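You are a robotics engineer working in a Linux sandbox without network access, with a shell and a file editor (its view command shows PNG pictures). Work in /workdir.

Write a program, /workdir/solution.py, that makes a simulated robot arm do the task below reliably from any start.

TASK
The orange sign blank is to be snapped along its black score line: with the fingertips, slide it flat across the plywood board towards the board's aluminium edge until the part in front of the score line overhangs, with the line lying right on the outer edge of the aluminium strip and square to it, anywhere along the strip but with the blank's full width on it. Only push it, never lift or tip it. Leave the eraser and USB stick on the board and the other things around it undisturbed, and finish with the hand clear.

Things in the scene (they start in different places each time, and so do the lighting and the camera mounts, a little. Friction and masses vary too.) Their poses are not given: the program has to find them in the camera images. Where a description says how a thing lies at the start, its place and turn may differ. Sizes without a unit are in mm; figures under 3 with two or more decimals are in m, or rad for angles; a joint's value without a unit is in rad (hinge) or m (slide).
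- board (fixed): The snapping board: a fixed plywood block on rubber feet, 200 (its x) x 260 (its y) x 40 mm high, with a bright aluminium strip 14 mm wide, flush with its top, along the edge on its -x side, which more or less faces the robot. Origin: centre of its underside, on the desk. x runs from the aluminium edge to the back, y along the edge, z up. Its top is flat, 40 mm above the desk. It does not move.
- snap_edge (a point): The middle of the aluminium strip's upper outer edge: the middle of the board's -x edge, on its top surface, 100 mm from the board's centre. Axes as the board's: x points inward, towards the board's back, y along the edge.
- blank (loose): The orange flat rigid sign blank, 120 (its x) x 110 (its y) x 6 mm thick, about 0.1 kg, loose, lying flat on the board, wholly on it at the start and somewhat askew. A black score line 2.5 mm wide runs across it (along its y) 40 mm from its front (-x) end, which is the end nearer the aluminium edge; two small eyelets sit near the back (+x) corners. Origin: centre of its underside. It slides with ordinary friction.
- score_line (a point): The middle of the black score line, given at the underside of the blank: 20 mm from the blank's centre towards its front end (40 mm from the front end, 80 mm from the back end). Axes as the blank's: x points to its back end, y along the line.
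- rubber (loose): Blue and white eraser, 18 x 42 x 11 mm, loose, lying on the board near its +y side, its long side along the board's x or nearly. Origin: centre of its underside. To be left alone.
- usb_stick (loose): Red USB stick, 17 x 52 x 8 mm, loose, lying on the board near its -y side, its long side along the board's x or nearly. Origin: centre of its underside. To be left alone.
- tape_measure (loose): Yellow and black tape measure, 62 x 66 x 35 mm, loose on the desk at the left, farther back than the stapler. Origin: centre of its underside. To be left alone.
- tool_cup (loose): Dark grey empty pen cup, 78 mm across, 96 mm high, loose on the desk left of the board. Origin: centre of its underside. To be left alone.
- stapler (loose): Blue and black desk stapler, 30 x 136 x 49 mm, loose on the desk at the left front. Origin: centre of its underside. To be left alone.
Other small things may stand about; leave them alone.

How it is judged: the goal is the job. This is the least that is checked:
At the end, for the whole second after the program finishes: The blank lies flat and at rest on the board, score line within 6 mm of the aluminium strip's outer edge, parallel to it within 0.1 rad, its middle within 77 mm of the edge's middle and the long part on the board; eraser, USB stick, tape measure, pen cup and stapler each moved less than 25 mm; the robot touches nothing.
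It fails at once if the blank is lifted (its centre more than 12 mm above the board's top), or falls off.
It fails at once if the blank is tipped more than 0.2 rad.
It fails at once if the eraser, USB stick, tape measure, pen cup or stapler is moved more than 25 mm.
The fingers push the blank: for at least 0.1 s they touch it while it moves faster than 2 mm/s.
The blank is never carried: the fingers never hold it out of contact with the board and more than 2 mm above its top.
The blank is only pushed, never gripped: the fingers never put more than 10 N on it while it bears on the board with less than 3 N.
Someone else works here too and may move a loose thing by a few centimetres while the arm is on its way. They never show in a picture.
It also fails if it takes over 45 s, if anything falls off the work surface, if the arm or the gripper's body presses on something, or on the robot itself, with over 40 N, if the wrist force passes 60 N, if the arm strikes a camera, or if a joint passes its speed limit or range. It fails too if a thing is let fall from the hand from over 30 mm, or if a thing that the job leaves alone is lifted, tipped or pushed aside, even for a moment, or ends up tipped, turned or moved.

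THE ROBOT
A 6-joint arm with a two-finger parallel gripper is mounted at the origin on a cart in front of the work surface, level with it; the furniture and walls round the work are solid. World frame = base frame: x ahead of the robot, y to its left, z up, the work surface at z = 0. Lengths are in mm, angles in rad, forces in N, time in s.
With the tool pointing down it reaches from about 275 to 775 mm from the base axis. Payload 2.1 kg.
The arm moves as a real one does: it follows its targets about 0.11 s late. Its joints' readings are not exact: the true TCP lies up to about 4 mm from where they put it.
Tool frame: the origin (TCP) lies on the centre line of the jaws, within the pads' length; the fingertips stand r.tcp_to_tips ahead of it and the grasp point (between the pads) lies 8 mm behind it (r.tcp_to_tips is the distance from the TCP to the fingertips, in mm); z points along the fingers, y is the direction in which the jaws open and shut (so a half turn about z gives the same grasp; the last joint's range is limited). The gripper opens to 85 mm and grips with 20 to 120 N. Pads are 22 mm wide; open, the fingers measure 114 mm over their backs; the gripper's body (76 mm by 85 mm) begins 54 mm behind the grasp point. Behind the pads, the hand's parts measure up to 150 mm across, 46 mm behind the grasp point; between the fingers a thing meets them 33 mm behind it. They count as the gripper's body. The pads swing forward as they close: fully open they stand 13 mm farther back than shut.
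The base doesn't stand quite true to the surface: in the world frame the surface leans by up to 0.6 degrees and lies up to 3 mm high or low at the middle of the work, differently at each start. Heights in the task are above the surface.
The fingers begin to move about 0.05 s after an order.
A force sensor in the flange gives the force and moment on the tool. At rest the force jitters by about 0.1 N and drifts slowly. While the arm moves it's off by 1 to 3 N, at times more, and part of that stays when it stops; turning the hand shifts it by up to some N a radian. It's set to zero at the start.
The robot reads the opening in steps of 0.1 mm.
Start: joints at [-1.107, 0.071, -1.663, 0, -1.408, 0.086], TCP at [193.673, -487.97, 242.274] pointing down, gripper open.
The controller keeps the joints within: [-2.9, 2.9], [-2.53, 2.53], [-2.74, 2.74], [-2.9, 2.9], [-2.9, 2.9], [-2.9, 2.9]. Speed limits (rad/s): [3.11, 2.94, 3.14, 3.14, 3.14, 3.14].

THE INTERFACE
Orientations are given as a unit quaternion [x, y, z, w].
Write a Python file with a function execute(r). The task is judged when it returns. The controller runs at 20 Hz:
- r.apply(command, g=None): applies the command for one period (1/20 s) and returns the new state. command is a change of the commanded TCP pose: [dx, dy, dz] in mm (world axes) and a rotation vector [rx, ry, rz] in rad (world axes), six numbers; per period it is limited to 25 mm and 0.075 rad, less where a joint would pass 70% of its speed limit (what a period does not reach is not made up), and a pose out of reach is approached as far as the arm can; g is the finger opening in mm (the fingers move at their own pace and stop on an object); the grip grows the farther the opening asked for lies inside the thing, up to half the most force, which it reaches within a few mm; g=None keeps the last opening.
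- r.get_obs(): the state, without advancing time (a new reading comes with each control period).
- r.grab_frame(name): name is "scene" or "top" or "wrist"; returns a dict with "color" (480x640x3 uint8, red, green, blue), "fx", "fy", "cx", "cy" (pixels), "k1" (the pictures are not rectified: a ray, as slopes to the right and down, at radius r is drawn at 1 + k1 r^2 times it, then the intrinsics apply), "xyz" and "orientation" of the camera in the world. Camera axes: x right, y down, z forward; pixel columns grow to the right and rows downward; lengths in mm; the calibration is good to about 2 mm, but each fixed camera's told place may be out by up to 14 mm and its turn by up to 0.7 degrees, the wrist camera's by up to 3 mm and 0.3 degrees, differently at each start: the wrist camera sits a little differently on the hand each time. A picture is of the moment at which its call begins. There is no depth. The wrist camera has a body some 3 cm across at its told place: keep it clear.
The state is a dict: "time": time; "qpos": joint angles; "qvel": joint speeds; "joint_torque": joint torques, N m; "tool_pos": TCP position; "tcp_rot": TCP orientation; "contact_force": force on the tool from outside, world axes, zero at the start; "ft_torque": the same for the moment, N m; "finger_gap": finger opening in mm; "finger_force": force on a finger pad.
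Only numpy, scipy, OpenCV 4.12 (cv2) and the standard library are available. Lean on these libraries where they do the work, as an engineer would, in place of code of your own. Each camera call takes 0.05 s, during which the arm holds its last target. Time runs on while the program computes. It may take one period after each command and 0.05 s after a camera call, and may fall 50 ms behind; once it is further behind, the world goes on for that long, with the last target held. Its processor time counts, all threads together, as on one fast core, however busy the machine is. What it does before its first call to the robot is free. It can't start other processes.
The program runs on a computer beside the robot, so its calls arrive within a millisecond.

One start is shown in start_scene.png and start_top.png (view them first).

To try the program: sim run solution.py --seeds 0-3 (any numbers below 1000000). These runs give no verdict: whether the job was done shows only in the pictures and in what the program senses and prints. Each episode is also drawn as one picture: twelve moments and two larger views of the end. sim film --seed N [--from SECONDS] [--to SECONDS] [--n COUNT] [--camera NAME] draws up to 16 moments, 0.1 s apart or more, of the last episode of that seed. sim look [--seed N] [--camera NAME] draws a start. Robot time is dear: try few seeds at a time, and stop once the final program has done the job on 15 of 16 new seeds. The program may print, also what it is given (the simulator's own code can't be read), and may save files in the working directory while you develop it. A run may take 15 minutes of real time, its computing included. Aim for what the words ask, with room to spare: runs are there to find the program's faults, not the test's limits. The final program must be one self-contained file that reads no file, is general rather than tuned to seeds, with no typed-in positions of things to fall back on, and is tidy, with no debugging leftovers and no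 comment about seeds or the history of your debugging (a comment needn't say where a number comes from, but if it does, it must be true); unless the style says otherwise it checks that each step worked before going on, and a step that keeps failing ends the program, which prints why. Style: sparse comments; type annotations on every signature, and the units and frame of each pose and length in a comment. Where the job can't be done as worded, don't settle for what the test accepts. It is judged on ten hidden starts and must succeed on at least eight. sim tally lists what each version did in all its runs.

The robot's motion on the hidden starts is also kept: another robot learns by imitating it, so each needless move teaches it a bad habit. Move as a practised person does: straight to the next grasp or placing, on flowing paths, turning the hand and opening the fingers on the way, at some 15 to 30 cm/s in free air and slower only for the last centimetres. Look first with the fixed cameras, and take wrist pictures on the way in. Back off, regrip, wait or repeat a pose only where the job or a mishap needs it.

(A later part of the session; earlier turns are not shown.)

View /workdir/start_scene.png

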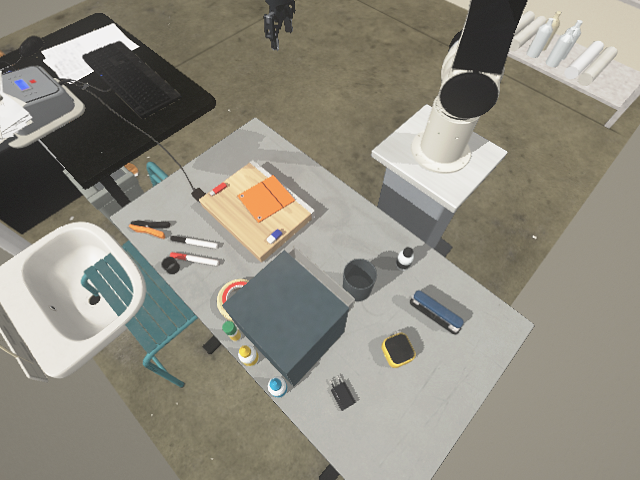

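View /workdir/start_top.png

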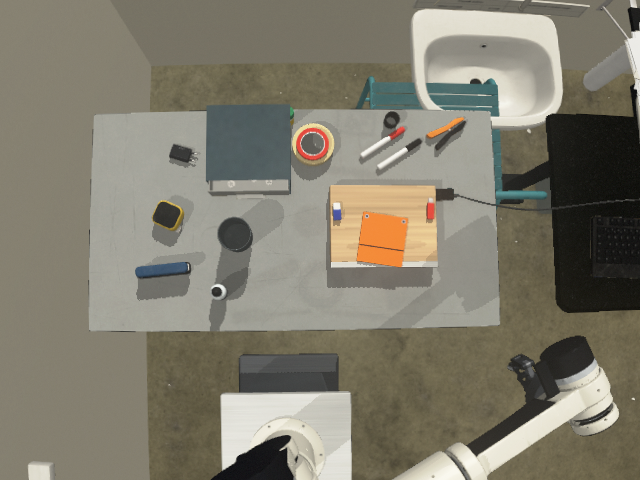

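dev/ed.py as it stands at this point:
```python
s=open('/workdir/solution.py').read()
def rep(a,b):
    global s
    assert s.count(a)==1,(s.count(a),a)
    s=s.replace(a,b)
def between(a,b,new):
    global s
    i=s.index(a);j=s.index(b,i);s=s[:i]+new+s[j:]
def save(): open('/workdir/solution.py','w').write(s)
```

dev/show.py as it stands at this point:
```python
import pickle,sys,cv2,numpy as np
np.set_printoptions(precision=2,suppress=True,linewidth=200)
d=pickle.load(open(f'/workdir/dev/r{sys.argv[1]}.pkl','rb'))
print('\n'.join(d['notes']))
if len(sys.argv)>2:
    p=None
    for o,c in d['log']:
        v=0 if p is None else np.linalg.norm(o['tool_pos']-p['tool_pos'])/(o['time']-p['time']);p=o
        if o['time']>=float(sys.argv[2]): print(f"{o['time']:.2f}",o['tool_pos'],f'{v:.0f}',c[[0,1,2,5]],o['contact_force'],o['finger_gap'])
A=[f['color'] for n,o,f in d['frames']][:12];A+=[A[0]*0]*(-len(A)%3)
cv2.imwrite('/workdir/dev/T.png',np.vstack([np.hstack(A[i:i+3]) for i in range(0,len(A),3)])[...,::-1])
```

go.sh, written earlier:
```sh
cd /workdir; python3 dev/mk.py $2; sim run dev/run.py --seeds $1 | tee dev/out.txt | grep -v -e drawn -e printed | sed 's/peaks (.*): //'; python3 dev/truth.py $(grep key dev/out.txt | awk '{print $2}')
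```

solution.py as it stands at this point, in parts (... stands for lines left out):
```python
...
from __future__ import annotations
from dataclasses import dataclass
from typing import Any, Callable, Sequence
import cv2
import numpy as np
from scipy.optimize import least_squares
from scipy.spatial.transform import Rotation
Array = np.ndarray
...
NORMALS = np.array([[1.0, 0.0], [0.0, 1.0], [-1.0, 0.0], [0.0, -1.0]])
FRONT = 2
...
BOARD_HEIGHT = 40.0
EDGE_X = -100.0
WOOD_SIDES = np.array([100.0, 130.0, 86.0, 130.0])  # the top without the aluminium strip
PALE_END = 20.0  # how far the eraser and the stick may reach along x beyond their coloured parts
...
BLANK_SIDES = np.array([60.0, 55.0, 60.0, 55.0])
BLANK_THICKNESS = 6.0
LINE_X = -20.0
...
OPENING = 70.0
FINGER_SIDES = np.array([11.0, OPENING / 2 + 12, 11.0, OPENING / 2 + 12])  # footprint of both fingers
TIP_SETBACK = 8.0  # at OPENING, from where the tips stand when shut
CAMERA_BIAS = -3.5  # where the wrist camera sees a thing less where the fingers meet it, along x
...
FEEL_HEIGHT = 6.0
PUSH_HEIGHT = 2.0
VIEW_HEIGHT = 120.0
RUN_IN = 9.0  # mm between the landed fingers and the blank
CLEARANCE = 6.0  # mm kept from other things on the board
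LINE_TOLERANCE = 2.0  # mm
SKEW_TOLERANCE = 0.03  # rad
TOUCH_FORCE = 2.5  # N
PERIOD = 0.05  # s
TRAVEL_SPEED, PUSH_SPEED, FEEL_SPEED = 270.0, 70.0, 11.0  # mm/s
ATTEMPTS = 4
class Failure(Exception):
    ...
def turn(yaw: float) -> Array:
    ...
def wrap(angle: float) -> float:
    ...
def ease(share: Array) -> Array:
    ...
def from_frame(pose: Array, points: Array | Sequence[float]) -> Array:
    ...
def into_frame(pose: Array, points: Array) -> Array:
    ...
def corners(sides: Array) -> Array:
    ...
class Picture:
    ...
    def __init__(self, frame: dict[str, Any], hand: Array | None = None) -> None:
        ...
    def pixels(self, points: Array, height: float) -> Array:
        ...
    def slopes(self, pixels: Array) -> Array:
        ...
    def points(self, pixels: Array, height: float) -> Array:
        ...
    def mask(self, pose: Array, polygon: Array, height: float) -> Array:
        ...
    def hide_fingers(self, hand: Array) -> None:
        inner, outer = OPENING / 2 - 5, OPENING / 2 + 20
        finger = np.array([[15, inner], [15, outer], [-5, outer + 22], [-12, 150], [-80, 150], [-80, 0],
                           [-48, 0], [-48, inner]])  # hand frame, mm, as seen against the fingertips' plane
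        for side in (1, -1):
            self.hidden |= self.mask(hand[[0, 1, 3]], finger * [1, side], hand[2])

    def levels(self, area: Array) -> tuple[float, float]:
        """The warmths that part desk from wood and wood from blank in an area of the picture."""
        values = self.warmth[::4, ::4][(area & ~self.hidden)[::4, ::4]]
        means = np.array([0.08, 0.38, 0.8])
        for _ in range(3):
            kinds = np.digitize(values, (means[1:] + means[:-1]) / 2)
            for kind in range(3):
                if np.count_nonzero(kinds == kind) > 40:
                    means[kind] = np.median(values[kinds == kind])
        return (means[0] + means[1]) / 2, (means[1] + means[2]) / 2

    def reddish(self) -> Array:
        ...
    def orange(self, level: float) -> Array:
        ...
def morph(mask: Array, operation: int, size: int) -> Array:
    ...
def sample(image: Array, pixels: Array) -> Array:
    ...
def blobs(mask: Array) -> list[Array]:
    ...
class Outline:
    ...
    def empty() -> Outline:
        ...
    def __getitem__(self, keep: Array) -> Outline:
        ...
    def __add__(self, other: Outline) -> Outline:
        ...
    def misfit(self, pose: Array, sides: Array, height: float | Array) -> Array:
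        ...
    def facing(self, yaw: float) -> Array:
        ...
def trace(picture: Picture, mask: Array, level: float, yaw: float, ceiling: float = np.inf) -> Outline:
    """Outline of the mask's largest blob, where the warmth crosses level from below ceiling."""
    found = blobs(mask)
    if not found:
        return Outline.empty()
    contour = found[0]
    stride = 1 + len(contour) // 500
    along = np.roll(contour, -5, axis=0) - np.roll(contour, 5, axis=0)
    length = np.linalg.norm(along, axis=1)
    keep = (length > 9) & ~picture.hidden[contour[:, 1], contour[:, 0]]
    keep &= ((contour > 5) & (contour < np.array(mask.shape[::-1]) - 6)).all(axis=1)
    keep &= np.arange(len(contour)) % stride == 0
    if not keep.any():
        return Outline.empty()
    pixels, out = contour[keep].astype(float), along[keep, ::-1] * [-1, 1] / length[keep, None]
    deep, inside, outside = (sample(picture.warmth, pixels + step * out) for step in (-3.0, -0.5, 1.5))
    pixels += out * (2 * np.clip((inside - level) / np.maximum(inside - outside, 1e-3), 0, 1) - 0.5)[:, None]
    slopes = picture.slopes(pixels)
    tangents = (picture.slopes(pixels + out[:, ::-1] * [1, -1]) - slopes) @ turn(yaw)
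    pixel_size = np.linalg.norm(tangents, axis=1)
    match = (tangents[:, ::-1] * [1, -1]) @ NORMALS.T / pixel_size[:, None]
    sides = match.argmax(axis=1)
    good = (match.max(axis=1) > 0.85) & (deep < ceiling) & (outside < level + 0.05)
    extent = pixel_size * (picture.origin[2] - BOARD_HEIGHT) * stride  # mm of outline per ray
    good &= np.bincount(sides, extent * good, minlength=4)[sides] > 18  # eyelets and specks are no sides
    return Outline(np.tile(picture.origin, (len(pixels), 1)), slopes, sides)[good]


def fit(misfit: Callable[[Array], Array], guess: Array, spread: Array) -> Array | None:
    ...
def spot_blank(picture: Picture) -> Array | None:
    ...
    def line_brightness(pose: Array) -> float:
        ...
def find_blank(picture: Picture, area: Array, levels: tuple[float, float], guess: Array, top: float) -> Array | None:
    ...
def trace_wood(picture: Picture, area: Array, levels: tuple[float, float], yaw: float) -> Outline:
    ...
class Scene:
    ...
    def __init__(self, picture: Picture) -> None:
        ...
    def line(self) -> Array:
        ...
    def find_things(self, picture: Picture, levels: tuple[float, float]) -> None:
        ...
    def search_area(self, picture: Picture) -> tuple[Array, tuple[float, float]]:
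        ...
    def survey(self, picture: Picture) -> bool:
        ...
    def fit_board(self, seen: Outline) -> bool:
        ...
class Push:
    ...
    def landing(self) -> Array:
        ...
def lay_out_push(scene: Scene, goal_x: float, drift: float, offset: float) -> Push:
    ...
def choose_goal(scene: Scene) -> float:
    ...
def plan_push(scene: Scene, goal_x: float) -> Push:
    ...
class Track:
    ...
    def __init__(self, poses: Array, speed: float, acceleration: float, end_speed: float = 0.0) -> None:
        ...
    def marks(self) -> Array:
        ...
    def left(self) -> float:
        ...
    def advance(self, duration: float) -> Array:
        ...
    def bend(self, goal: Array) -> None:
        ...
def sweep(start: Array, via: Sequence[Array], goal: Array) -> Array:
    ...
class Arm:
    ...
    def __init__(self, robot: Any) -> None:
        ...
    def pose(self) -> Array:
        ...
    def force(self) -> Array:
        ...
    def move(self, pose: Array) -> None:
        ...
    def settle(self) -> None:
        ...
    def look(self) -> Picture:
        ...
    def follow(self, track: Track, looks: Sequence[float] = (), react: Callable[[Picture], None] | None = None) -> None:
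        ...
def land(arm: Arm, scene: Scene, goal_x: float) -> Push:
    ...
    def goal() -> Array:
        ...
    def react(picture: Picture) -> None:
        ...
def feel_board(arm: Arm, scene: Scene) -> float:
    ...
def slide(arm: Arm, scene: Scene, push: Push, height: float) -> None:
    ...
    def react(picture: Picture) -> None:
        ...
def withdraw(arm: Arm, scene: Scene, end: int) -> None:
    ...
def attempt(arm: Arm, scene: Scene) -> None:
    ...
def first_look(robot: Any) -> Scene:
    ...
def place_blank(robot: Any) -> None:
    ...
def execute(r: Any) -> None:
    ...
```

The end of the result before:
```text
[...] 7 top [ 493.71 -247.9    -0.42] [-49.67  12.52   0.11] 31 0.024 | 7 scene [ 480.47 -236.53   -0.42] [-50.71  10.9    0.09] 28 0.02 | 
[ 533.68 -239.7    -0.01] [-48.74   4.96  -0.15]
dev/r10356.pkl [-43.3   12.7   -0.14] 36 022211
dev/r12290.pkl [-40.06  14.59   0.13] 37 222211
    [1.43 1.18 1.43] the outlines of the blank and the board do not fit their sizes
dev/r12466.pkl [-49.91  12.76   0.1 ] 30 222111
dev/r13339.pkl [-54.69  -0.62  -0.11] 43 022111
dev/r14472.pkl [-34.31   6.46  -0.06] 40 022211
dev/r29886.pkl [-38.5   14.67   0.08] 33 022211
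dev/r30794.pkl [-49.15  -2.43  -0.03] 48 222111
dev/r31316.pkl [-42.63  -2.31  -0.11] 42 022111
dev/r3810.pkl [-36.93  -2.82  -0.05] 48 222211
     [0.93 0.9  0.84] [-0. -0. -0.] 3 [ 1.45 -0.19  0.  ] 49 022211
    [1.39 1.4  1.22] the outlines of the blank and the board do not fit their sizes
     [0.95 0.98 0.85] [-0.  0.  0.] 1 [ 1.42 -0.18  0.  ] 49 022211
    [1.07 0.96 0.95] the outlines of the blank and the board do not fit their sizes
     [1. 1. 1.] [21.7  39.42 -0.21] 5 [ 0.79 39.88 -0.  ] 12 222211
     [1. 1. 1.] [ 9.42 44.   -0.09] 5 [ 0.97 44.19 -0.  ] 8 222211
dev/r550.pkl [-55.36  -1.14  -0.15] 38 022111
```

```bash
cd /workdir; python3 - <<'E'
import sys;sys.path.insert(0,'dev')
from ed import *
rep("        means = np.array([0.08, 0.38, 0.8])\n","""        desk = min(np.percentile(values, 15), 0.3) if len(values) else 0.1
        means = np.array([desk, desk + 0.42 * (0.8 - desk), 0.8])
""")
save()
E
python3 dev/t4.py | tail -n +9
```

```text
[ 533.68 -239.7    -0.01] [-48.74   4.96  -0.15]
dev/r10356.pkl [-43.3   12.7   -0.14] 36 022211
dev/r12290.pkl [-40.06  14.59   0.13] 37 222211
    [1.43 1.18 1.43] the outlines of the blank and the board do not fit their sizes
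dev/r12466.pkl [-49.91  12.76   0.1 ] 30 222111
dev/r13339.pkl [-54.69  -0.62  -0.11] 43 022111
dev/r14472.pkl [-34.31   6.46  -0.06] 40 022211
dev/r29886.pkl [-38.5   14.67   0.08] 33 022211
dev/r30794.pkl [-49.15  -2.43  -0.03] 48 222111
dev/r31316.pkl [-42.63  -2.31  -0.11] 42 022111
dev/r3810.pkl [-36.93  -2.82  -0.05] 48 222211
    [1.39 1.4  1.22] the outlines of the blank and the board do not fit their sizes
     [1. 1. 1.] [21.7  39.42 -0.21] 5 [ 0.79 39.88 -0.  ] 12 222211
     [1. 1. 1.] [ 9.42 44.   -0.09] 5 [ 0.97 44.19 -0.  ] 8 222211
dev/r550.pkl [-55.36  -1.14  -0.15] 38 022111
```

```bash
cd /workdir; cat > dev/fault_base.py <<'E'
_n=[0];_cg=choose_goal;_lo=lay_out_push;_fbl=find_blank;_looks=[0];_look=Arm.look
def choose_goal(s):
    _n[0]+=1
    return GOAL if _n[0]==1 else _cg(s)
def lay_out_push(s,g,d,o):
    if _n[0]>1 or not SKEW: return _lo(s,g,d,o)
    import copy;t=copy.copy(s);t.board=np.append(from_frame(s.board,[-100,0])+turn(s.board[2]+SKEW)@[100,0],s.board[2]+SKEW)
    return _lo(t,g,d,o)
def look(self):
    _looks[0]+=1;return _look(self)
Arm.look=look
def find_blank(p,a,l,g,t):
    b=_fbl(p,a,l,g,t)
    if b is not None and _looks[0]<UNTIL and SHIFT is not None: b=np.append(from_frame(b,SHIFT[:2]),b[2]+SHIFT[2])
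    return b
E
t(){ (echo "GOAL=$2;SKEW=$3;SHIFT=$4;UNTIL=$5"; cat dev/fault_base.py) > dev/f.py; bash dev/go.sh $1 dev/f.py; }
t 10 -106 0 None 0; t 11 -74 0.15 None 0; t 12 -95 -0.12 None 0; t 13 -100 0 "[-12,15,0.08]" 5
```

```text
seed 10: ran (10.2 s, 0.05 s of it while the program computed)
  {'wrist_N': 12.73, 'joint_speed': 0.25}
    t 3.15 touch-top 1.93
    line [-45.276 -16.782   0.105] gap 30.8 end 1
    slack -4.73
    Score line: -6.6 mm from the edge, -19 mm along it, -0.000 rad askew.
    line [-106.846  -18.788   -0.001] gap 30.3 end -1
    slack -4.73
    Score line: +1.5 mm from the edge, -19 mm along it, -0.000 rad askew.
    key 22983
1 run
22983 line-edge -0.19 skew 0.017 strip w [13.5 11.3] minFz/maxFz after touch 14.1 1.0
seed 11: ran (10.8 s, 0.05 s of it while the program computed)
  {'wrist_N': 19.3, 'joint_speed': 0.29}
    t 2.80 touch-top 3.67
    line [-54.257  20.449  -0.121] gap 35.2 end 1
    slack -6.55
    Score line: +24.9 mm from the edge, +16 mm along it, +0.146 rad askew.
    t 7.15 touch-top 2.75
    line [-76.289  17.971   0.142] gap 21.6 end 1
    slack -5.83
    Score line: +0.5 mm from the edge, +20 mm along it, -0.010 rad askew.
    key 91557
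1 run
91557 line-edge -0.48 skew -0.002 strip w [13.5 13.3] minFz/maxFz after touch 22.2 1.6
seed 12: ran (14.26 s, 0.06 s of it while the program computed)
  {'wrist_N': 15.97, 'joint_speed': 0.28}
    t 3.05 touch-top 0.53
    line [-49.145  -7.811  -0.126] gap 50.1 end 1
    slack -2.45
    Score line: +5.1 mm from the edge, -1 mm along it, -0.133 rad askew.
    line [-94.533  -0.944  -0.13 ] gap 42.6 end -1
    slack 0.18
    Score line: +30.1 mm from the edge, -2 mm along it, -0.005 rad askew.
    t 10.55 touch-top 0.62
    line [-70.016  -2.056  -0.006] gap 49.3 end 1
    slack -2.61
    Score line: -0.1 mm from the edge, -0 mm along it, -0.013 rad askew.
    key 91531
1 run
91531 line-edge -0.71 skew -0.010 strip w [13.5 13.5] minFz/maxFz after touch 17.7 2.6
seed 13: ran (7.1 s)
  {'wrist_N': 14.24, 'joint_speed': 0.21}
    t 3.30 touch-top 0.76
    line [-52.192  36.725  -0.167] gap 13.9 end 1
    slack -3.66
    Score line: -0.4 mm from the edge, +24 mm along it, -0.004 rad askew.
    key 31915
1 run
31915 line-edge -1.25 skew -0.001 strip w [13.7 13.2] minFz/maxFz after touch 16.8 0.8
```

```bash
cd /workdir; python3 - <<'E'
import sys;sys.path.insert(0,'dev')
from ed import *
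rep("[[15, inner], [15, outer]","[[12, inner], [12, outer]")
rep("[sides] > 18","[sides] > 14")
save()
E
python3 dev/t4.py | tail -n +10; python3 dev/show.py 31915 0 | head -75; cat solution.py
```

```text
dev/r10356.pkl [-43.29  12.68  -0.14] 36 022211
dev/r12290.pkl [-40.06  14.59   0.13] 38 222211
    [1.43 1.18 1.43] the outlines of the blank and the board do not fit their sizes
dev/r12466.pkl [-49.9   12.76   0.1 ] 30 222111
dev/r13339.pkl [-54.68  -0.62  -0.11] 43 022111
dev/r14472.pkl [-34.31   6.45  -0.06] 40 022211
dev/r22983.pkl [-45.28 -16.79   0.11] 31 222111
dev/r29886.pkl [-38.5   14.67   0.08] 33 022211
dev/r30794.pkl [-49.15  -2.44  -0.03] 48 222111
dev/r31316.pkl [-42.64  -2.31  -0.11] 42 022111
dev/r31915.pkl [-53.99  21.85  -0.17] 28 222111
     [1. 1. 1.] [-16.84 -41.73  -0.09] 5 [ -7.97 -43.54   0.  ] 23 222111
     [1. 1. 1.] [-44.41  -7.29  -0.02] 5 [ -5.61 -29.42   0.  ] 37 222111
dev/r3810.pkl [-36.93  -2.82  -0.05] 48 222211
     [1. 1. 1.] [25.67 36.96 -0.16] 5 [ 0.69 37.5  -0.  ] 14 222211
     [1. 1. 1.] [ 23.34 -38.48  -0.29] 5 [ -2.51 -37.9    0.  ] 10 222211
dev/r550.pkl [-55.34  -1.13  -0.15] 38 022111
dev/r91531.pkl [-49.15  -7.81  -0.13] 40 022111
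     [1. 1. 1.] [-41.64  17.07   0.23] 5 [-1.87 -8.88  0.  ] 31 022111
dev/r91557.pkl [-54.26  20.45  -0.12] 28 022111
1.60 11 board [ 503.443 -187.84    -0.401] top 38.1 blank [ 476.262 -138.445   -0.483] line [-64.221  36.539  -0.083] things 56 cpu 0.024
1.75 11 board [ 502.896 -187.614   -0.4  ] top 37.8 blank [ 475.901 -138.185   -0.481] line [-64.04   36.653  -0.082] things 88 cpu 0.026
1.95 11 board [ 502.077 -187.276   -0.4  ] top 37.7 blank [ 475.541 -137.797   -0.481] line [-63.629  36.89   -0.082] things 108 cpu 0.028
2.15 10 board [ 501.549 -186.903   -0.4  ] top 37.7 blank [ 475.014 -137.424   -0.482] line [-63.629  36.894  -0.082] things 112 cpu 0.010
2.35 10 board [ 501.549 -186.903   -0.4  ] top 37.7 blank [ 484.631 -143.504   -0.564] line [-52.203  36.663  -0.164] things 120 cpu 0.011
3.40 10 board [ 500.584 -186.289   -0.4  ] top 37.7 blank [ 483.667 -142.89    -0.567] line [-52.192  36.725  -0.167] things 120 cpu 0.009
5.80 11 board [ 502.47 -187.52   -0.4 ] top 37.8 blank [ 437.856 -133.944   -0.403] line [-100.367   24.287   -0.004] things 117 cpu 0.028
0.10 [ 193.69 -487.95  242.25] 0 [ 0.52  0.45 -0.    0.  ] [-0.28 -0.02 -0.24] 85.38699999999999
0.15 [ 193.75 -487.92  242.34] 2 [ 1.47  1.26 -0.    0.  ] [-0.14  0.01 -0.26] 79.82499999999999
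0.20 [ 194.41 -487.64  242.64] 16 [ 2.42  2.07 -0.01  0.  ] [ 0.12 -0.47  0.32] 73.23299999999999
0.25 [ 195.89 -486.48  242.76] 38 [ 3.37  2.89 -0.02  0.  ] [-0.18 -0.23  0.31] 70.143
0.30 [ 198.28 -484.26  242.62] 65 [ 4.32  3.7  -0.04  0.  ] [-0.35 -0.56 -0.15] 70.03999999999999
0.35 [ 201.71 -481.09  242.43] 93 [ 5.27  4.51 -0.07  0.  ] [-0.28 -0.95 -0.58] 70.03999999999999
0.40 [ 206.22 -477.18  242.29] 120 [ 6.22  5.33 -0.12  0.01] [ 0.09 -1.4   0.24] 70.03999999999999
0.45 [ 211.73 -472.47  242.19] 145 [ 7.16  6.14 -0.18  0.01] [ 0.19 -0.5  -0.09] 70.03999999999999
0.50 [ 218.18 -467.    242.12] 169 [ 8.11  6.95 -0.27  0.01] [-0.48  0.    0.06] 70.03999999999999
0.55 [ 225.51 -460.76  242.01] 193 [ 9.06  7.77 -0.38  0.02] [ 0.7  -0.04 -1.03] 70.03999999999999
0.60 [ 233.74 -453.76  241.81] 216 [ 9.98  8.55 -0.52  0.02] [-0.46 -1.33 -0.01] 70.03999999999999
0.65 [ 242.84 -445.99  241.49] 239 [10.24  8.78 -0.64  0.03] [-0.27 -0.48  0.02] 70.03999999999999
0.70 [ 252.7  -437.58  241.07] 259 [10.23  8.77 -0.75  0.03] [ 0.21 -0.14  0.27] 70.03999999999999
0.75 [ 262.93 -428.83  240.52] 270 [10.23  8.77 -0.87  0.03] [ 1.16 -1.39 -0.67] 70.03999999999999
0.80 [ 273.28 -419.96  239.86] 273 [10.22  8.76 -1.    0.03] [ 2.22 -1.43  0.27] 70.03999999999999
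0.85 [ 283.61 -411.12  239.06] 272 [10.21  8.76 -1.12  0.04] [ 1.61 -2.07  0.15] 70.03999999999999
0.90 [ 293.89 -402.3   238.1 ] 271 [10.21  8.75 -1.25  0.04] [-0.26 -2.14 -1.08] 70.03999999999999
0.95 [ 304.12 -393.51  236.98] 271 [10.19  8.74 -1.39  0.04] [-0.7  -2.08  0.21] 70.03999999999999
1.00 [ 314.32 -384.73  235.71] 270 [10.18  8.73 -1.54  0.04] [ 0.47 -1.02  0.45] 70.03999999999999
1.05 [ 324.51 -375.97  234.42] 270 [10.17  8.72 -1.69  0.04] [ 0.22 -1.66  0.98] 70.03999999999999
1.10 [ 334.7  -367.25  233.21] 269 [10.15  8.7  -1.85  0.04] [ 0.36 -2.95 -0.09] 70.03999999999999
1.15 [ 344.9  -358.54  231.8 ] 270 [10.13  8.69 -2.02  0.04] [ 1.02 -1.99  0.68] 70.03999999999999
1.20 [ 355.04 -349.81  230.03] 270 [10.11  8.67 -2.2   0.04] [ 0.28 -2.    0.46] 70.03999999999999
1.25 [ 364.94 -340.94  227.68] 270 [10.09  8.65 -2.38  0.03] [ 0.08 -1.69 -0.98] 70.03999999999999
1.30 [ 374.78 -332.07  225.1 ] 270 [10.06  8.62 -2.58  0.03] [-0.28 -1.17 -0.88] 70.03999999999999
1.35 [ 384.77 -323.35  222.57] 270 [10.03  8.6  -2.8   0.03] [-1.09 -1.11 -0.42] 70.03999999999999
1.40 [ 394.83 -314.74  219.98] 270 [ 9.99  8.56 -3.02  0.03] [-0.29 -0.08 -0.6 ] 70.03999999999999
1.45 [ 404.85 -306.15  217.21] 270 [ 9.94  8.52 -3.27  0.02] [ 0.42 -1.97 -0.74] 70.03999999999999
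1.50 [ 414.83 -297.57  214.19] 270 [ 9.89  8.48 -3.53  0.02] [ 1.91 -2.21  0.68] 70.03999999999999
1.55 [ 424.83 -289.    210.89] 272 [14.72 12.62 -5.84  0.02] [-0.7  -2.82 -0.11] 70.03999999999999
1.65 [ 445.01 -271.37  203.09] 279 [14.33 12.51 -6.93  0.01] [ 0.54 -2.35 -0.13] 70.03999999999999
1.70 [ 453.23 -264.22  199.31] 231 [13.61 12.32 -8.54  0.  ] [ 0.44 -4.24  1.41] 70.03999999999999
1.80 [ 472.95 -246.87  188.65] 283 [ 12.73  11.92 -10.27  -0.  ] [ 0.15 -2.2   0.24] 70.03999999999999
1.85 [ 480.57 -239.72  182.96] 238 [ 7.97  7.62 -7.79 -0.  ] [-1.13 -3.08  1.15] 70.03999999999999
1.90 [ 489.48 -231.94  176.1 ] 274 [ 11.19  10.78 -12.98  -0.  ] [-0.8  -4.96  1.48] 70.03999999999999
2.00 [ 505.49 -215.67  158.47] 288 [ 10.27   9.9  -14.37  -0.  ] [ 1.82 -4.17 -1.34] 70.03999999999999
2.05 [ 511.56 -209.82  150.38] 234 [  6.35   6.06 -10.26  -0.  ] [ 1.15 -3.53  0.61] 70.03999999999999
2.10 [ 518.98 -203.67  141.03] 269 [  8.86   8.18 -16.26   0.  ] [ 0.76 -3.26  2.04] 70.03999999999999
2.20 [ 531.3  -190.99  118.33] 288 [  6.87   6.36 -16.2    0.  ] [-0.16 -1.74 -0.08] 70.03999999999999
2.25 [ 535.61 -186.78  108.63] 228 [  3.04   2.92 -10.03  -0.  ] [ 1.86 -4.22  0.58] 70.03999999999999
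2.30 [ 540.44 -183.02   98.27] 241 [  2.9    2.75 -13.42  -0.  ] [ 0.77 -2.87  0.82] 70.03999999999999
2.40 [ 545.54 -177.43   77.54] 221 [ 4.57 -5.02 -9.65 -0.04] [-0.52 -1.57 -0.6 ] 70.03999999999999
2.45 [ 547.34 -177.91   70.86] 139 [ 2.53 -3.65 -4.71 -0.03] [-0.13 -1.37  0.27] 70.03999999999999
2.50 [ 550.76 -180.87   65.31] 143 [ 1.2  -1.48 -4.76 -0.01] [ 1.05 -1.7   1.  ] 70.03999999999999
2.55 [ 553.43 -184.21   59.94] 137 [ 0.15  0.11 -3.95 -0.  ] [ 0.41 -1.98  0.5 ] 70.03999999999999
2.60 [ 554.53 -186.38   54.71] 115 [ 0.04  0.04 -2.68  0.  ] [ 1.04 -2.6   0.9 ] 70.03999999999999
2.65 [ 554.52 -187.25   50.44] 87 [ 0.01  0.01 -1.38  0.  ] [ 0.34 -2.86 -0.58] 70.03999999999999
2.70 [ 554.79 -187.55   48.13] 47 [ 0.    0.   -0.05  0.  ] [ 1.19 -2.11 -0.26] 70.03999999999999
2.75 [ 555.1  -187.65   47.32] 17 [ 0.    0.   -0.55  0.  ] [ 0.74 -1.99  0.27] 70.03999999999999
2.80 [ 555.46 -187.73   47.27] 8 [ 0.    0.   -0.55  0.  ] [ 0.77 -1.93  0.5 ] 70.03999999999999
2.85 [ 555.79 -187.82   47.24] 7 [ 0.    0.   -0.55  0.  ] [ 0.8  -1.97  0.34] 70.03999999999999
2.90 [ 555.98 -187.89   47.03] 6 [ 0.    0.   -0.55  0.  ] [ 0.55 -1.93  0.55] 70.03999999999999
2.95 [ 555.96 -187.96   46.47] 11 [ 0.    0.   -0.55  0.  ] [ 0.89 -1.99  0.48] 70.03999999999999
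3.00 [ 555.82 -188.     45.71] 16 [ 0.    0.   -0.55  0.  ] [ 0.27 -2.08  0.55] 70.03999999999999
3.05 [ 555.67 -188.02   44.85] 17 [ 0.    0.   -0.55  0.  ] [ 0.3  -1.99  0.42] 70.03999999999999
3.10 [ 555.51 -188.05   44.  ] 17 [ 0.    0.   -0.55  0.  ] [ 0.4  -1.97  0.57] 70.03999999999999
3.15 [ 555.4  -188.07   43.22] 16 [ 0.    0.   -0.55  0.  ] [ 0.08 -1.76  0.99] 70.03999999999999
3.20 [ 555.33 -188.09   42.53] 14 [ 0.    0.   -0.55  0.  ] [ 0.81 -2.2   0.38] 70.03999999999999
3.25 [ 555.29 -188.1    41.89] 13 [ 0.    0.   -0.55  0.  ] [ 0.9  -2.27  0.65] 70.03999999999999
3.30 [ 555.28 -188.14   41.43] 9 [ 0.    0.   -0.55  0.  ] [-0.92 -1.33 11.89] 70.03999999999999
3.35 [ 555.26 -188.19   41.36] 2 [0.   0.   3.36 0.  ] [-0.62  0.71 16.83] 70.03999999999999
3.45 [ 555.13 -188.17   41.99] 6 [-0.24  0.14  0.   -0.  ] [ 0.97 -2.23  0.32] 70.03999999999999
3.50 [ 554.99 -188.13   42.41] 9 [-0.66  0.4   0.   -0.  ] [ 0.26 -2.01  0.18] 70.03999999999999
3.55 [ 554.78 -188.08   42.7 ] 7 [-1.09  0.66  0.   -0.  ] [ 1.03 -2.29  0.43] 70.03999999999999
3.60 [ 553.88 -187.85   42.75] 19 [-1.52  0.91  0.   -0.  ] [ 1.31 -2.19  0.05] 70.03999999999999
3.65 [ 552.36 -187.28   42.71] 32 [-1.95  1.17  0.   -0.  ] [ 1.25 -2.54  0.03] 70.03999999999999
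3.70 [ 550.74 -186.39   42.72] 37 [-2.38  1.43  0.   -0.  ] [ 0.4  -2.59 -0.92] 70.03999999999999
3.75 [ 548.79 -185.13   42.8 ] 46 [-1.7   2.3   0.    0.01] [-0.01 -1.55  0.53] 70.03999999999999
"""Slide the sign blank across the board until its score line lies on the aluminium edge.

The open fingers land behind the blank, feel for the board, and push the blank's back end at two
points, steering it square on the way. A wrist picture taken while leaving checks the result.

Lengths are in mm, angles in rad, times in s, forces in N; poses are in the world frame unless a
comment says otherwise. A flat pose is [x, y, yaw]: a thing's centre and the heading of its x axis.
A hand pose is [x, y, z, yaw] of the point between the fingertips, with the fingers pointing down.
"""
from __future__ import annotations

from dataclasses import dataclass
from typing import Any, Callable, Sequence

import cv2
import numpy as np
from scipy.optimize import least_squares
from scipy.spatial.transform import Rotation

Array = np.ndarray

# A rectangle is given by the distances from its frame's origin to the sides with these normals.
NORMALS = np.array([[1.0, 0.0], [0.0, 1.0], [-1.0, 0.0], [0.0, -1.0]])
FRONT = 2
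# Board frame, mm.
BOARD_HEIGHT = 40.0
EDGE_X = -100.0
WOOD_SIDES = np.array([100.0, 130.0, 86.0, 130.0])  # the top without the aluminium strip
PALE_END = 20.0  # how far the eraser and the stick may reach along x beyond their coloured parts
# Blank frame, mm.
BLANK_SIDES = np.array([60.0, 55.0, 60.0, 55.0])
BLANK_THICKNESS = 6.0
LINE_X = -20.0
# Hand frame, mm.
OPENING = 70.0
FINGER_SIDES = np.array([11.0, OPENING / 2 + 12, 11.0, OPENING / 2 + 12])  # footprint of both fingers
TIP_SETBACK = 8.0  # at OPENING, from where the tips stand when shut
CAMERA_BIAS = -3.5  # where the wrist camera sees a thing less where the fingers meet it, along x
# Heights of the fingertips above the board's top, mm.
FEEL_HEIGHT = 6.0
PUSH_HEIGHT = 2.0
VIEW_HEIGHT = 120.0

RUN_IN = 9.0  # mm between the landed fingers and the blank
CLEARANCE = 6.0  # mm kept from other things on the board
LINE_TOLERANCE = 2.0  # mm
SKEW_TOLERANCE = 0.03  # rad
TOUCH_FORCE = 2.5  # N
PERIOD = 0.05  # s
TRAVEL_SPEED, PUSH_SPEED, FEEL_SPEED = 270.0, 70.0, 11.0  # mm/s
ATTEMPTS = 4


class Failure(Exception):
    """The job cannot go on."""


def turn(yaw: float) -> Array:
    return np.array([[np.cos(yaw), -np.sin(yaw)], [np.sin(yaw), np.cos(yaw)]])


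def wrap(angle: float) -> float:
    return (angle + np.pi) % (2 * np.pi) - np.pi


def ease(share: Array) -> Array:
    share = np.clip(share, 0.0, 1.0)
    return share * share * (3 - 2 * share)


def from_frame(pose: Array, points: Array | Sequence[float]) -> Array:
    """Points [x, y] (mm) in the frame of a flat pose -> the frame that pose is given in."""
    return np.asarray(points) @ turn(pose[2]).T + pose[:2]


def into_frame(pose: Array, points: Array) -> Array:
    """The inverse of from_frame."""
    return (points - pose[:2]) @ turn(pose[2])


def corners(sides: Array) -> Array:
    """Corners [x, y] (mm) of a rectangle, in its own frame."""
    return sides[[[0, 1], [2, 1], [2, 3], [0, 3]]] * [[1, 1], [-1, 1], [-1, -1], [1, -1]]


class Picture:
    """A camera frame with its geometry and its warmth (R - B) / R, which shadows hardly change."""

    def __init__(self, frame: dict[str, Any], hand: Array | None = None) -> None:
        """hand is the hand pose at the time of a wrist picture."""
        self.hand = hand
        self.origin = np.asarray(frame["xyz"], float)  # world, mm
        self.rotation = Rotation.from_quat(frame["orientation"]).as_matrix()
        self.matrix = np.array([[frame["fx"], 0, frame["cx"]], [0, frame["fy"], frame["cy"]], [0, 0, 1.0]])
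        self.distortion = np.array([frame["k1"], 0.0, 0.0, 0.0])
        self.red, self.green, self.blue = cv2.split(cv2.GaussianBlur(frame["color"].astype(np.float32), (3, 3), 0.6))
        self.warmth = (self.red - self.blue) / np.maximum(self.red, 35.0)
        self.hidden = np.zeros(self.red.shape, bool)
        if hand is not None:
            self.hide_fingers(hand)

    def pixels(self, points: Array, height: float) -> Array:
        """Pixels of world points [x, y] at a world height (mm)."""
        seen = (np.column_stack([points, np.full(len(points), height)]) - self.origin) @ self.rotation
        seen[:, 2] = np.maximum(seen[:, 2], 0.5 * np.linalg.norm(seen[:, :2], axis=1))  # tames points far out of view
        return cv2.projectPoints(seen, np.zeros(3), np.zeros(3), self.matrix, self.distortion)[0][:, 0]

    def slopes(self, pixels: Array) -> Array:
        """World [x, y] travel of each pixel's ray per mm of descent."""
        flat = cv2.undistortPoints(pixels.astype(float)[:, None], self.matrix, self.distortion)[:, 0]
        rays = np.column_stack([flat, np.ones(len(flat))]) @ self.rotation.T
        return rays[:, :2] / -rays[:, 2:]

    def points(self, pixels: Array, height: float) -> Array:
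        """World [x, y] (mm) where the pixels' rays reach a world height (mm)."""
        return self.origin[:2] + self.slopes(pixels) * (self.origin[2] - height)

    def mask(self, pose: Array, polygon: Array, height: float) -> Array:
        """Mask of a polygon (mm) in the frame of a flat pose, at a world height (mm)."""
        outline = self.pixels(from_frame(pose, polygon), height).round().astype(np.int32)
        return cv2.fillPoly(np.zeros(self.red.shape, np.uint8), [outline], 1) > 0

    def hide_fingers(self, hand: Array) -> None:
        inner, outer = OPENING / 2 - 5, OPENING / 2 + 20
        finger = np.array([[12, inner], [12, outer], [-5, outer + 22], [-12, 150], [-80, 150], [-80, 0],
                           [-48, 0], [-48, inner]])  # hand frame, mm, as seen against the fingertips' plane
        for side in (1, -1):
            self.hidden |= self.mask(hand[[0, 1, 3]], finger * [1, side], hand[2])

    def levels(self, area: Array) -> tuple[float, float]:
        """The warmths that part desk from wood and wood from blank in an area of the picture."""
        values = self.warmth[::4, ::4][(area & ~self.hidden)[::4, ::4]]
        desk = min(np.percentile(values, 15), 0.3) if len(values) else 0.1
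        means = np.array([desk, desk + 0.42 * (0.8 - desk), 0.8])
        for _ in range(3):
            kinds = np.digitize(values, (means[1:] + means[:-1]) / 2)
< truncated lines 232-393 >
...the blue eraser and the red stick; keep the old outlines where they are out of view."""
        clear = picture.mask(self.board, corners(WOOD_SIDES), self.top) & ~picture.hidden
        clear &= ~picture.mask(self.blank, corners(BLANK_SIDES + 2), self.top + BLANK_THICKNESS)
        coloured = (picture.warmth < -0.5) | ((picture.warmth > levels[1]) & picture.reddish())
        found = blobs(morph(coloured & clear, cv2.MORPH_OPEN, 3))
        things = [into_frame(self.board, picture.points(contour[::3], self.top + 5)) for contour in found]
        if len(self.things):
            old = picture.pixels(from_frame(self.board, self.things), self.top + 5)
            framed = ((old > 0) & (old < np.array(clear.shape[::-1]))).all(axis=1)
            things.append(self.things[~framed | (sample(picture.hidden.astype(np.float32), old) > 0)])
        self.things = np.vstack([np.empty((0, 2)), *things])

    def search_area(self, picture: Picture) -> tuple[Array, tuple[float, float]]:
        """Mask of the board's surroundings in a wrist picture, and the warmth levels there."""
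        area = picture.mask(self.board, corners(WOOD_SIDES + [45, 45, 100, 45]), self.top)
        return area, picture.levels(area)

    def survey(self, picture: Picture) -> bool:
        """Update from a wrist picture; True if the blank was measured."""
        area, levels = self.search_area(picture)
        blank = find_blank(picture, area, levels, self.blank, self.top)
        self.strip_seen = blank is not None and self.fit_board(trace_wood(picture, area, levels, self.board[2]))
        self.measured |= self.strip_seen
        if blank is None or not self.measured:
            return False
        change = blank - self.blank
        if self.strip_seen:
            refined = find_blank(picture, area, levels, blank, self.top)
            blank = blank if refined is None else refined
        elif np.linalg.norm(change[:2]) < 3 and abs(change[2]) < 0.02:
            # So small a change comes from the new viewpoint, and holds for the hidden strip too.
            self.board[:2] += change[:2]
        self.blank = blank
        self.find_things(picture, levels)
        return True

    def fit_board(self, seen: Outline) -> bool:
        """Fit the board to all wrist outlines so far, and its edge to the newest if that shows the strip."""
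        strip, wood = seen[seen.sides == FRONT], self.wood + seen
        if len(strip.sides) < 20 or np.count_nonzero(wood.sides % 2) < 20:
            return False
        best = fit(lambda p: wood.misfit(p[:3], WOOD_SIDES, p[3]), np.append(self.board, BOARD_HEIGHT),
                   np.array([50, 50, 0.5, 2]))
        if best is None or abs(best[3] - BOARD_HEIGHT) > 14:
            return False
        errors = strip.misfit(best[:3], WOOD_SIDES, best[3])
        errors = errors[np.abs(errors) < 3]
        if len(errors) < 20:
            return False
        self.wood, self.top = wood, best[3]
        self.board = np.append(from_frame(best[:3], [-np.median(errors), 0.0]), best[2])
        return True


@dataclass
class Push:
    """A push at one end of the blank; both paths run from first touch to the finish."""

    blank: Array  # flat poses
    hand: Array  # flat poses
    end: int  # +1 at the back end, -1 at the front end
    gap: float  # least distance from other things, mm

    def landing(self) -> Array:
        """Flat pose of the hand just short of the blank."""
        return np.append(from_frame(self.hand[0], [self.end * RUN_IN, 0.0]), self.hand[0, 2])


def lay_out_push(scene: Scene, goal_x: float, drift: float, offset: float) -> Push:
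    """Steer the line square and to goal_x, drifting sideways (board frame, mm), pushing offset mm off centre."""
    x, y, skew = scene.line()
    end = 1 if goal_x < x else -1
    share = np.linspace(0, 1, 30)
    skews = skew * np.clip(1 - share / 0.75, 0, 1) ** 1.5
    ys = y + np.cumsum(np.tan(skews) * np.diff(share, prepend=0)) * (goal_x - x) + drift * ease(share)
    middles = from_frame(scene.board, np.column_stack([x + (goal_x - x) * share, ys]))
    lines = np.column_stack([middles, scene.board[2] + skews])
    reach = end * (BLANK_SIDES[0] + FINGER_SIDES[0]) - scene.bias
    blank, hand = (np.array([np.append(from_frame(line, point), line[2]) for line in lines])
                   for point in ([-LINE_X, 0.0], [reach - LINE_X, offset]))
    push = Push(blank, hand, end, np.inf)
    things = from_frame(scene.board, np.vstack([scene.things + [shift, 0] for shift in (-PALE_END, 0, PALE_END)]))
    for poses, sides in ((blank[4::5], BLANK_SIDES), ([push.landing(), *hand[4::5]], FINGER_SIDES)):
        for pose in poses:
            outside = (into_frame(pose, things) @ NORMALS.T - sides).max(axis=1)
            push.gap = outside.min(initial=push.gap)
    return push


def choose_goal(scene: Scene) -> float:
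    """Where to push the line (board x, mm): to the edge, or back first if the run is too short to square it."""
    x, _, skew = scene.line()
    too_short = abs(skew) > SKEW_TOLERANCE and abs(x - EDGE_X) < min(150 * abs(skew), 25)
    return EDGE_X + 30 if too_short else EDGE_X


def plan_push(scene: Scene, goal_x: float) -> Push:
    """The plainest push that keeps clear of other things and keeps the blank's full width on the strip."""
    x, y, _ = scene.line()
    room = WOOD_SIDES[1] - BLANK_SIDES[1] - 8
    most = 0.25 * abs(goal_x - x)
    pushes = []
    for share in (0, 0.5, -0.5, 1, -1):
        drift = np.clip(np.clip(y + share * most, -room, room) - y, -most, most)
        for offset in (0.0, 8.0, -8.0):
            pushes.append(lay_out_push(scene, goal_x, drift, offset))
            if pushes[-1].gap >= CLEARANCE:
                return pushes[-1]
    return max(pushes, key=lambda push: push.gap)


class Track:
    """A path of hand poses that is run through at a smooth speed and can be bent on the way."""

    def __init__(self, poses: Array, speed: float, acceleration: float, end_speed: float = 0.0) -> None:
        self.poses = poses
        self.top_speed, self.end_speed, self.speed = speed, end_speed, 0.0  # mm/s
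        self.acceleration = acceleration  # mm/s^2

    def marks(self) -> Array:
        """Distance (mm) to each pose; a turn counts as a distance where it would be the faster move."""
        steps = np.diff(self.poses, axis=0)
        return np.append(0, np.cumsum(np.maximum(np.linalg.norm(steps[:, :3], axis=1), 200 * np.abs(steps[:, 3]))))

    def left(self) -> float:
        return self.marks()[-1]

    def advance(self, duration: float) -> Array:
        """The hand pose after a further duration (s)."""
        marks, done = self.marks(), 0.0
        for _ in range(10):
            braking = np.sqrt(self.end_speed ** 2 + 2 * self.acceleration * max(marks[-1] - done, 0))
            self.speed = min(self.top_speed, self.speed + self.acceleration * duration / 10, braking)
            done += self.speed * duration / 10
        pose = np.array([np.interp(done, marks, column) for column in self.poses.T])
        self.poses = np.vstack([pose, self.poses[marks > done]])
        return pose

    def bend(self, goal: Array) -> None:
        """End at another hand pose, making the change before the last part of the way."""
        marks = self.marks()
        self.poses = self.poses + np.outer(ease(marks / max(0.7 * marks[-1], 1e-6)), goal - self.poses[-1])


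def sweep(start: Array, via: Sequence[Array], goal: Array) -> Array:
    """Hand poses on a cubic Bezier curve with two inner control points (world, mm), turning early."""
    u = np.linspace(0, 1, 200)[:, None]
    points = (1 - u) ** 3 * start[:3] + 3 * u * (1 - u) ** 2 * via[0] + 3 * u * u * (1 - u) * via[1] + u ** 3 * goal[:3]
    marks = np.append(0, np.cumsum(np.linalg.norm(np.diff(points, axis=0), axis=1)))
    return np.column_stack([points, start[3] + (goal[3] - start[3]) * ease(marks / (0.65 * marks[-1]))])


class Arm:
    """The robot, commanded in hand poses."""

    def __init__(self, robot: Any) -> None:
        self.robot = robot
        self.state = robot.get_obs()
        self.target = self.pose()

    def pose(self) -> Array:
        """The measured hand pose."""
        axes = Rotation.from_quat(self.state["tcp_rot"]).as_matrix()
        tips = self.state["tool_pos"] + axes[:, 2] * (self.robot.tcp_to_tips - TIP_SETBACK)
        return np.append(tips, np.arctan2(axes[1, 0], axes[0, 0]))

    def force(self) -> Array:
        """Force on the hand, world axes, N."""
        return np.asarray(self.state["contact_force"])

    def move(self, pose: Array) -> None:
        """Aim at a hand pose for one period."""
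        step = pose - self.target
        step /= max(1.0, np.linalg.norm(step[:3]) / 24, abs(step[3]) / 0.072)
        self.state = self.robot.apply([*step[:3], 0.0, 0.0, step[3]], OPENING)
        self.target = self.target + step

    def settle(self) -> None:
        for _ in range(5):
            if np.linalg.norm((self.pose() - self.target)[:2]) < 0.5:
                return
            self.move(self.target)

    def look(self) -> Picture:
        picture = Picture(self.robot.grab_frame("wrist"), self.pose())
        self.state = self.robot.get_obs()
        return picture

    def follow(self, track: Track, looks: Sequence[float] = (), react: Callable[[Picture], None] | None = None) -> None:
        """Run a track, passing react a wrist picture at each of looks (mm before the end)."""
        looks = [look for look in looks if look < track.left()]
        rest = self.force()
        owed = 0.0
        while track.left() > 0:
            # A picture holds the target for a period; the steps on either side make up for it.
            look = bool(looks) and not owed and track.left() < looks[0]
            self.move(track.advance(PERIOD * (1 + 0.5 * look + owed)))
            owed = 0.5 * look
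            if np.linalg.norm(self.force() - rest) > 25:
                self.move(self.pose() + [0, 0, 10, 0])
                raise Failure("the hand ran into something")
            if look:
                looks.pop(0)
                react(self.look())


def land(arm: Arm, scene: Scene, goal_x: float) -> Push:
    """Bring the fingertips to just above the board's level beside the blank, measuring on the way."""
    push = plan_push(scene, goal_x)

    def goal() -> Array:
        return np.insert(push.landing(), 2, scene.top + FEEL_HEIGHT)

    def react(picture: Picture) -> None:
        nonlocal push
        if scene.survey(picture):
            push = plan_push(scene, goal_x)
            track.bend(goal())

    start, finish = arm.target, goal()
    via = [np.append((start[:2] + finish[:2]) / 2, start[2]), finish[:3] + [0, 0, 0.75 * (start[2] - finish[2])]]
    track = Track(sweep(start, via, finish), TRAVEL_SPEED, 500.0, FEEL_SPEED)
    arm.follow(track, (255, 205, 155, 100, 50), react)
    return push


def feel_board(arm: Arm, scene: Scene) -> float:
    """Sink until the fingertips touch the board; their world height (mm) there."""
    forces = [arm.force()[2]]
    while arm.target[2] > scene.top - 6:
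        arm.move(arm.target - [0, 0, FEEL_SPEED * PERIOD, 0])
        if arm.force()[2] - np.median(forces) > TOUCH_FORCE:
            return arm.pose()[2]
        forces.append(arm.force()[2])
    print("No board under the fingers; going by the camera's height.")
    return scene.top + 2


def slide(arm: Arm, scene: Scene, push: Push, height: float) -> None:
    """Make the push with the fingertips at a world height (mm)."""
    hands = np.insert(push.hand, 2, height, axis=1)
    grip = into_frame(push.hand[0], push.blank[0, :2])  # the blank's centre in the hand's frame, mm

    def react(picture: Picture) -> None:
        expected = np.append(from_frame(picture.hand[[0, 1, 3]], grip), picture.hand[3])
        seen = find_blank(picture, *scene.search_area(picture), expected, scene.top)
        if seen is None or abs(seen[2] - expected[2]) > 0.04:
            return
        error = into_frame(expected, seen[:2])[0]
        if abs(scene.bias + error) < 10:
            scene.bias += error
            track.bend(np.append(from_frame(push.hand[-1], [-error, 0.0]), hands[-1, 2:]))

    track = Track(np.vstack([np.linspace(arm.target, hands[0], 8)[:-1], hands]), PUSH_SPEED, 200.0)
    run = np.linalg.norm(hands[-1, :2] - hands[0, :2])
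    arm.follow(track, [min(24, run - 14)] if run > 24 else [], react)
    arm.settle()
    scene.blank = push.blank[-1]


def withdraw(arm: Arm, scene: Scene, end: int) -> None:
    """Rise away from one end of the blank to where the wrist camera sees it and the strip."""
    start = arm.target
    goal = np.append(from_frame(scene.board, [EDGE_X + 30, scene.line()[1]]), [scene.top + VIEW_HEIGHT, start[3]])
    away = np.append(from_frame(start[[0, 1, 3]], [end * 15.0, 0.0]), start[2] + 35)
    arm.follow(Track(sweep(start, [away, np.append(start[:2], goal[2] - 25)], goal), 0.8 * TRAVEL_SPEED, 600.0))


def attempt(arm: Arm, scene: Scene) -> None:
    """Land, push if the fingers stand right, and leave."""
    goal_x = choose_goal(scene)
    end = land(arm, scene, goal_x).end
    if not scene.measured:
        raise Failure("the wrist camera did not find the blank and the strip")
    # The front end overhangs, so there is no board to feel or to scrape there.
    height = feel_board(arm, scene) + PUSH_HEIGHT if end > 0 else scene.top
    arm.move(np.insert(arm.target[[0, 1, 3]], 2, height))
    seen = scene.survey(arm.look())
    push = plan_push(scene, goal_x)
    along, across = into_frame(push.landing(), arm.target[:2])
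    placed = end * along > 3 - RUN_IN and abs(across) < 10 and abs(arm.target[3] - push.hand[0, 2]) < 0.06
    if seen and push.end == end and placed and push.gap > -2:
        slide(arm, scene, push, height)
    else:
        print("No push: " + ("something is in the way." if push.gap <= -2 else "the blank is not at the fingers."))
    withdraw(arm, scene, end)


def first_look(robot: Any) -> Scene:
    try:
        return Scene(Picture(robot.grab_frame("top")))
    except Failure:
        return Scene(Picture(robot.grab_frame("scene")))


def place_blank(robot: Any) -> None:
    scene = first_look(robot)
    arm = Arm(robot)
    for _ in range(ATTEMPTS):
        attempt(arm, scene)
        if not any(scene.survey(arm.look()) and scene.strip_seen for _ in range(3)):
            raise Failure("the blank and the strip are not in the check picture")
        x, y, skew = scene.line()
        print(f"Score line: {x - EDGE_X:+.1f} mm from the edge, {y:+.0f} mm along it, {skew:+.3f} rad askew.")
        on_strip = abs(y) + BLANK_SIDES[1] < WOOD_SIDES[1]
        if abs(x - EDGE_X) < LINE_TOLERANCE and abs(skew) < SKEW_TOLERANCE and on_strip:
            return
    raise Failure(f"the line is not on the edge after {ATTEMPTS} attempts")


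def execute(r: Any) -> None:
    try:
        place_blank(r)
    except Failure as failure:
        print(f"Stopped: {failure}.")
Exception ignored on flushing sys.stdout:
BrokenPipeError: [Errno 32] Broken pipe
```

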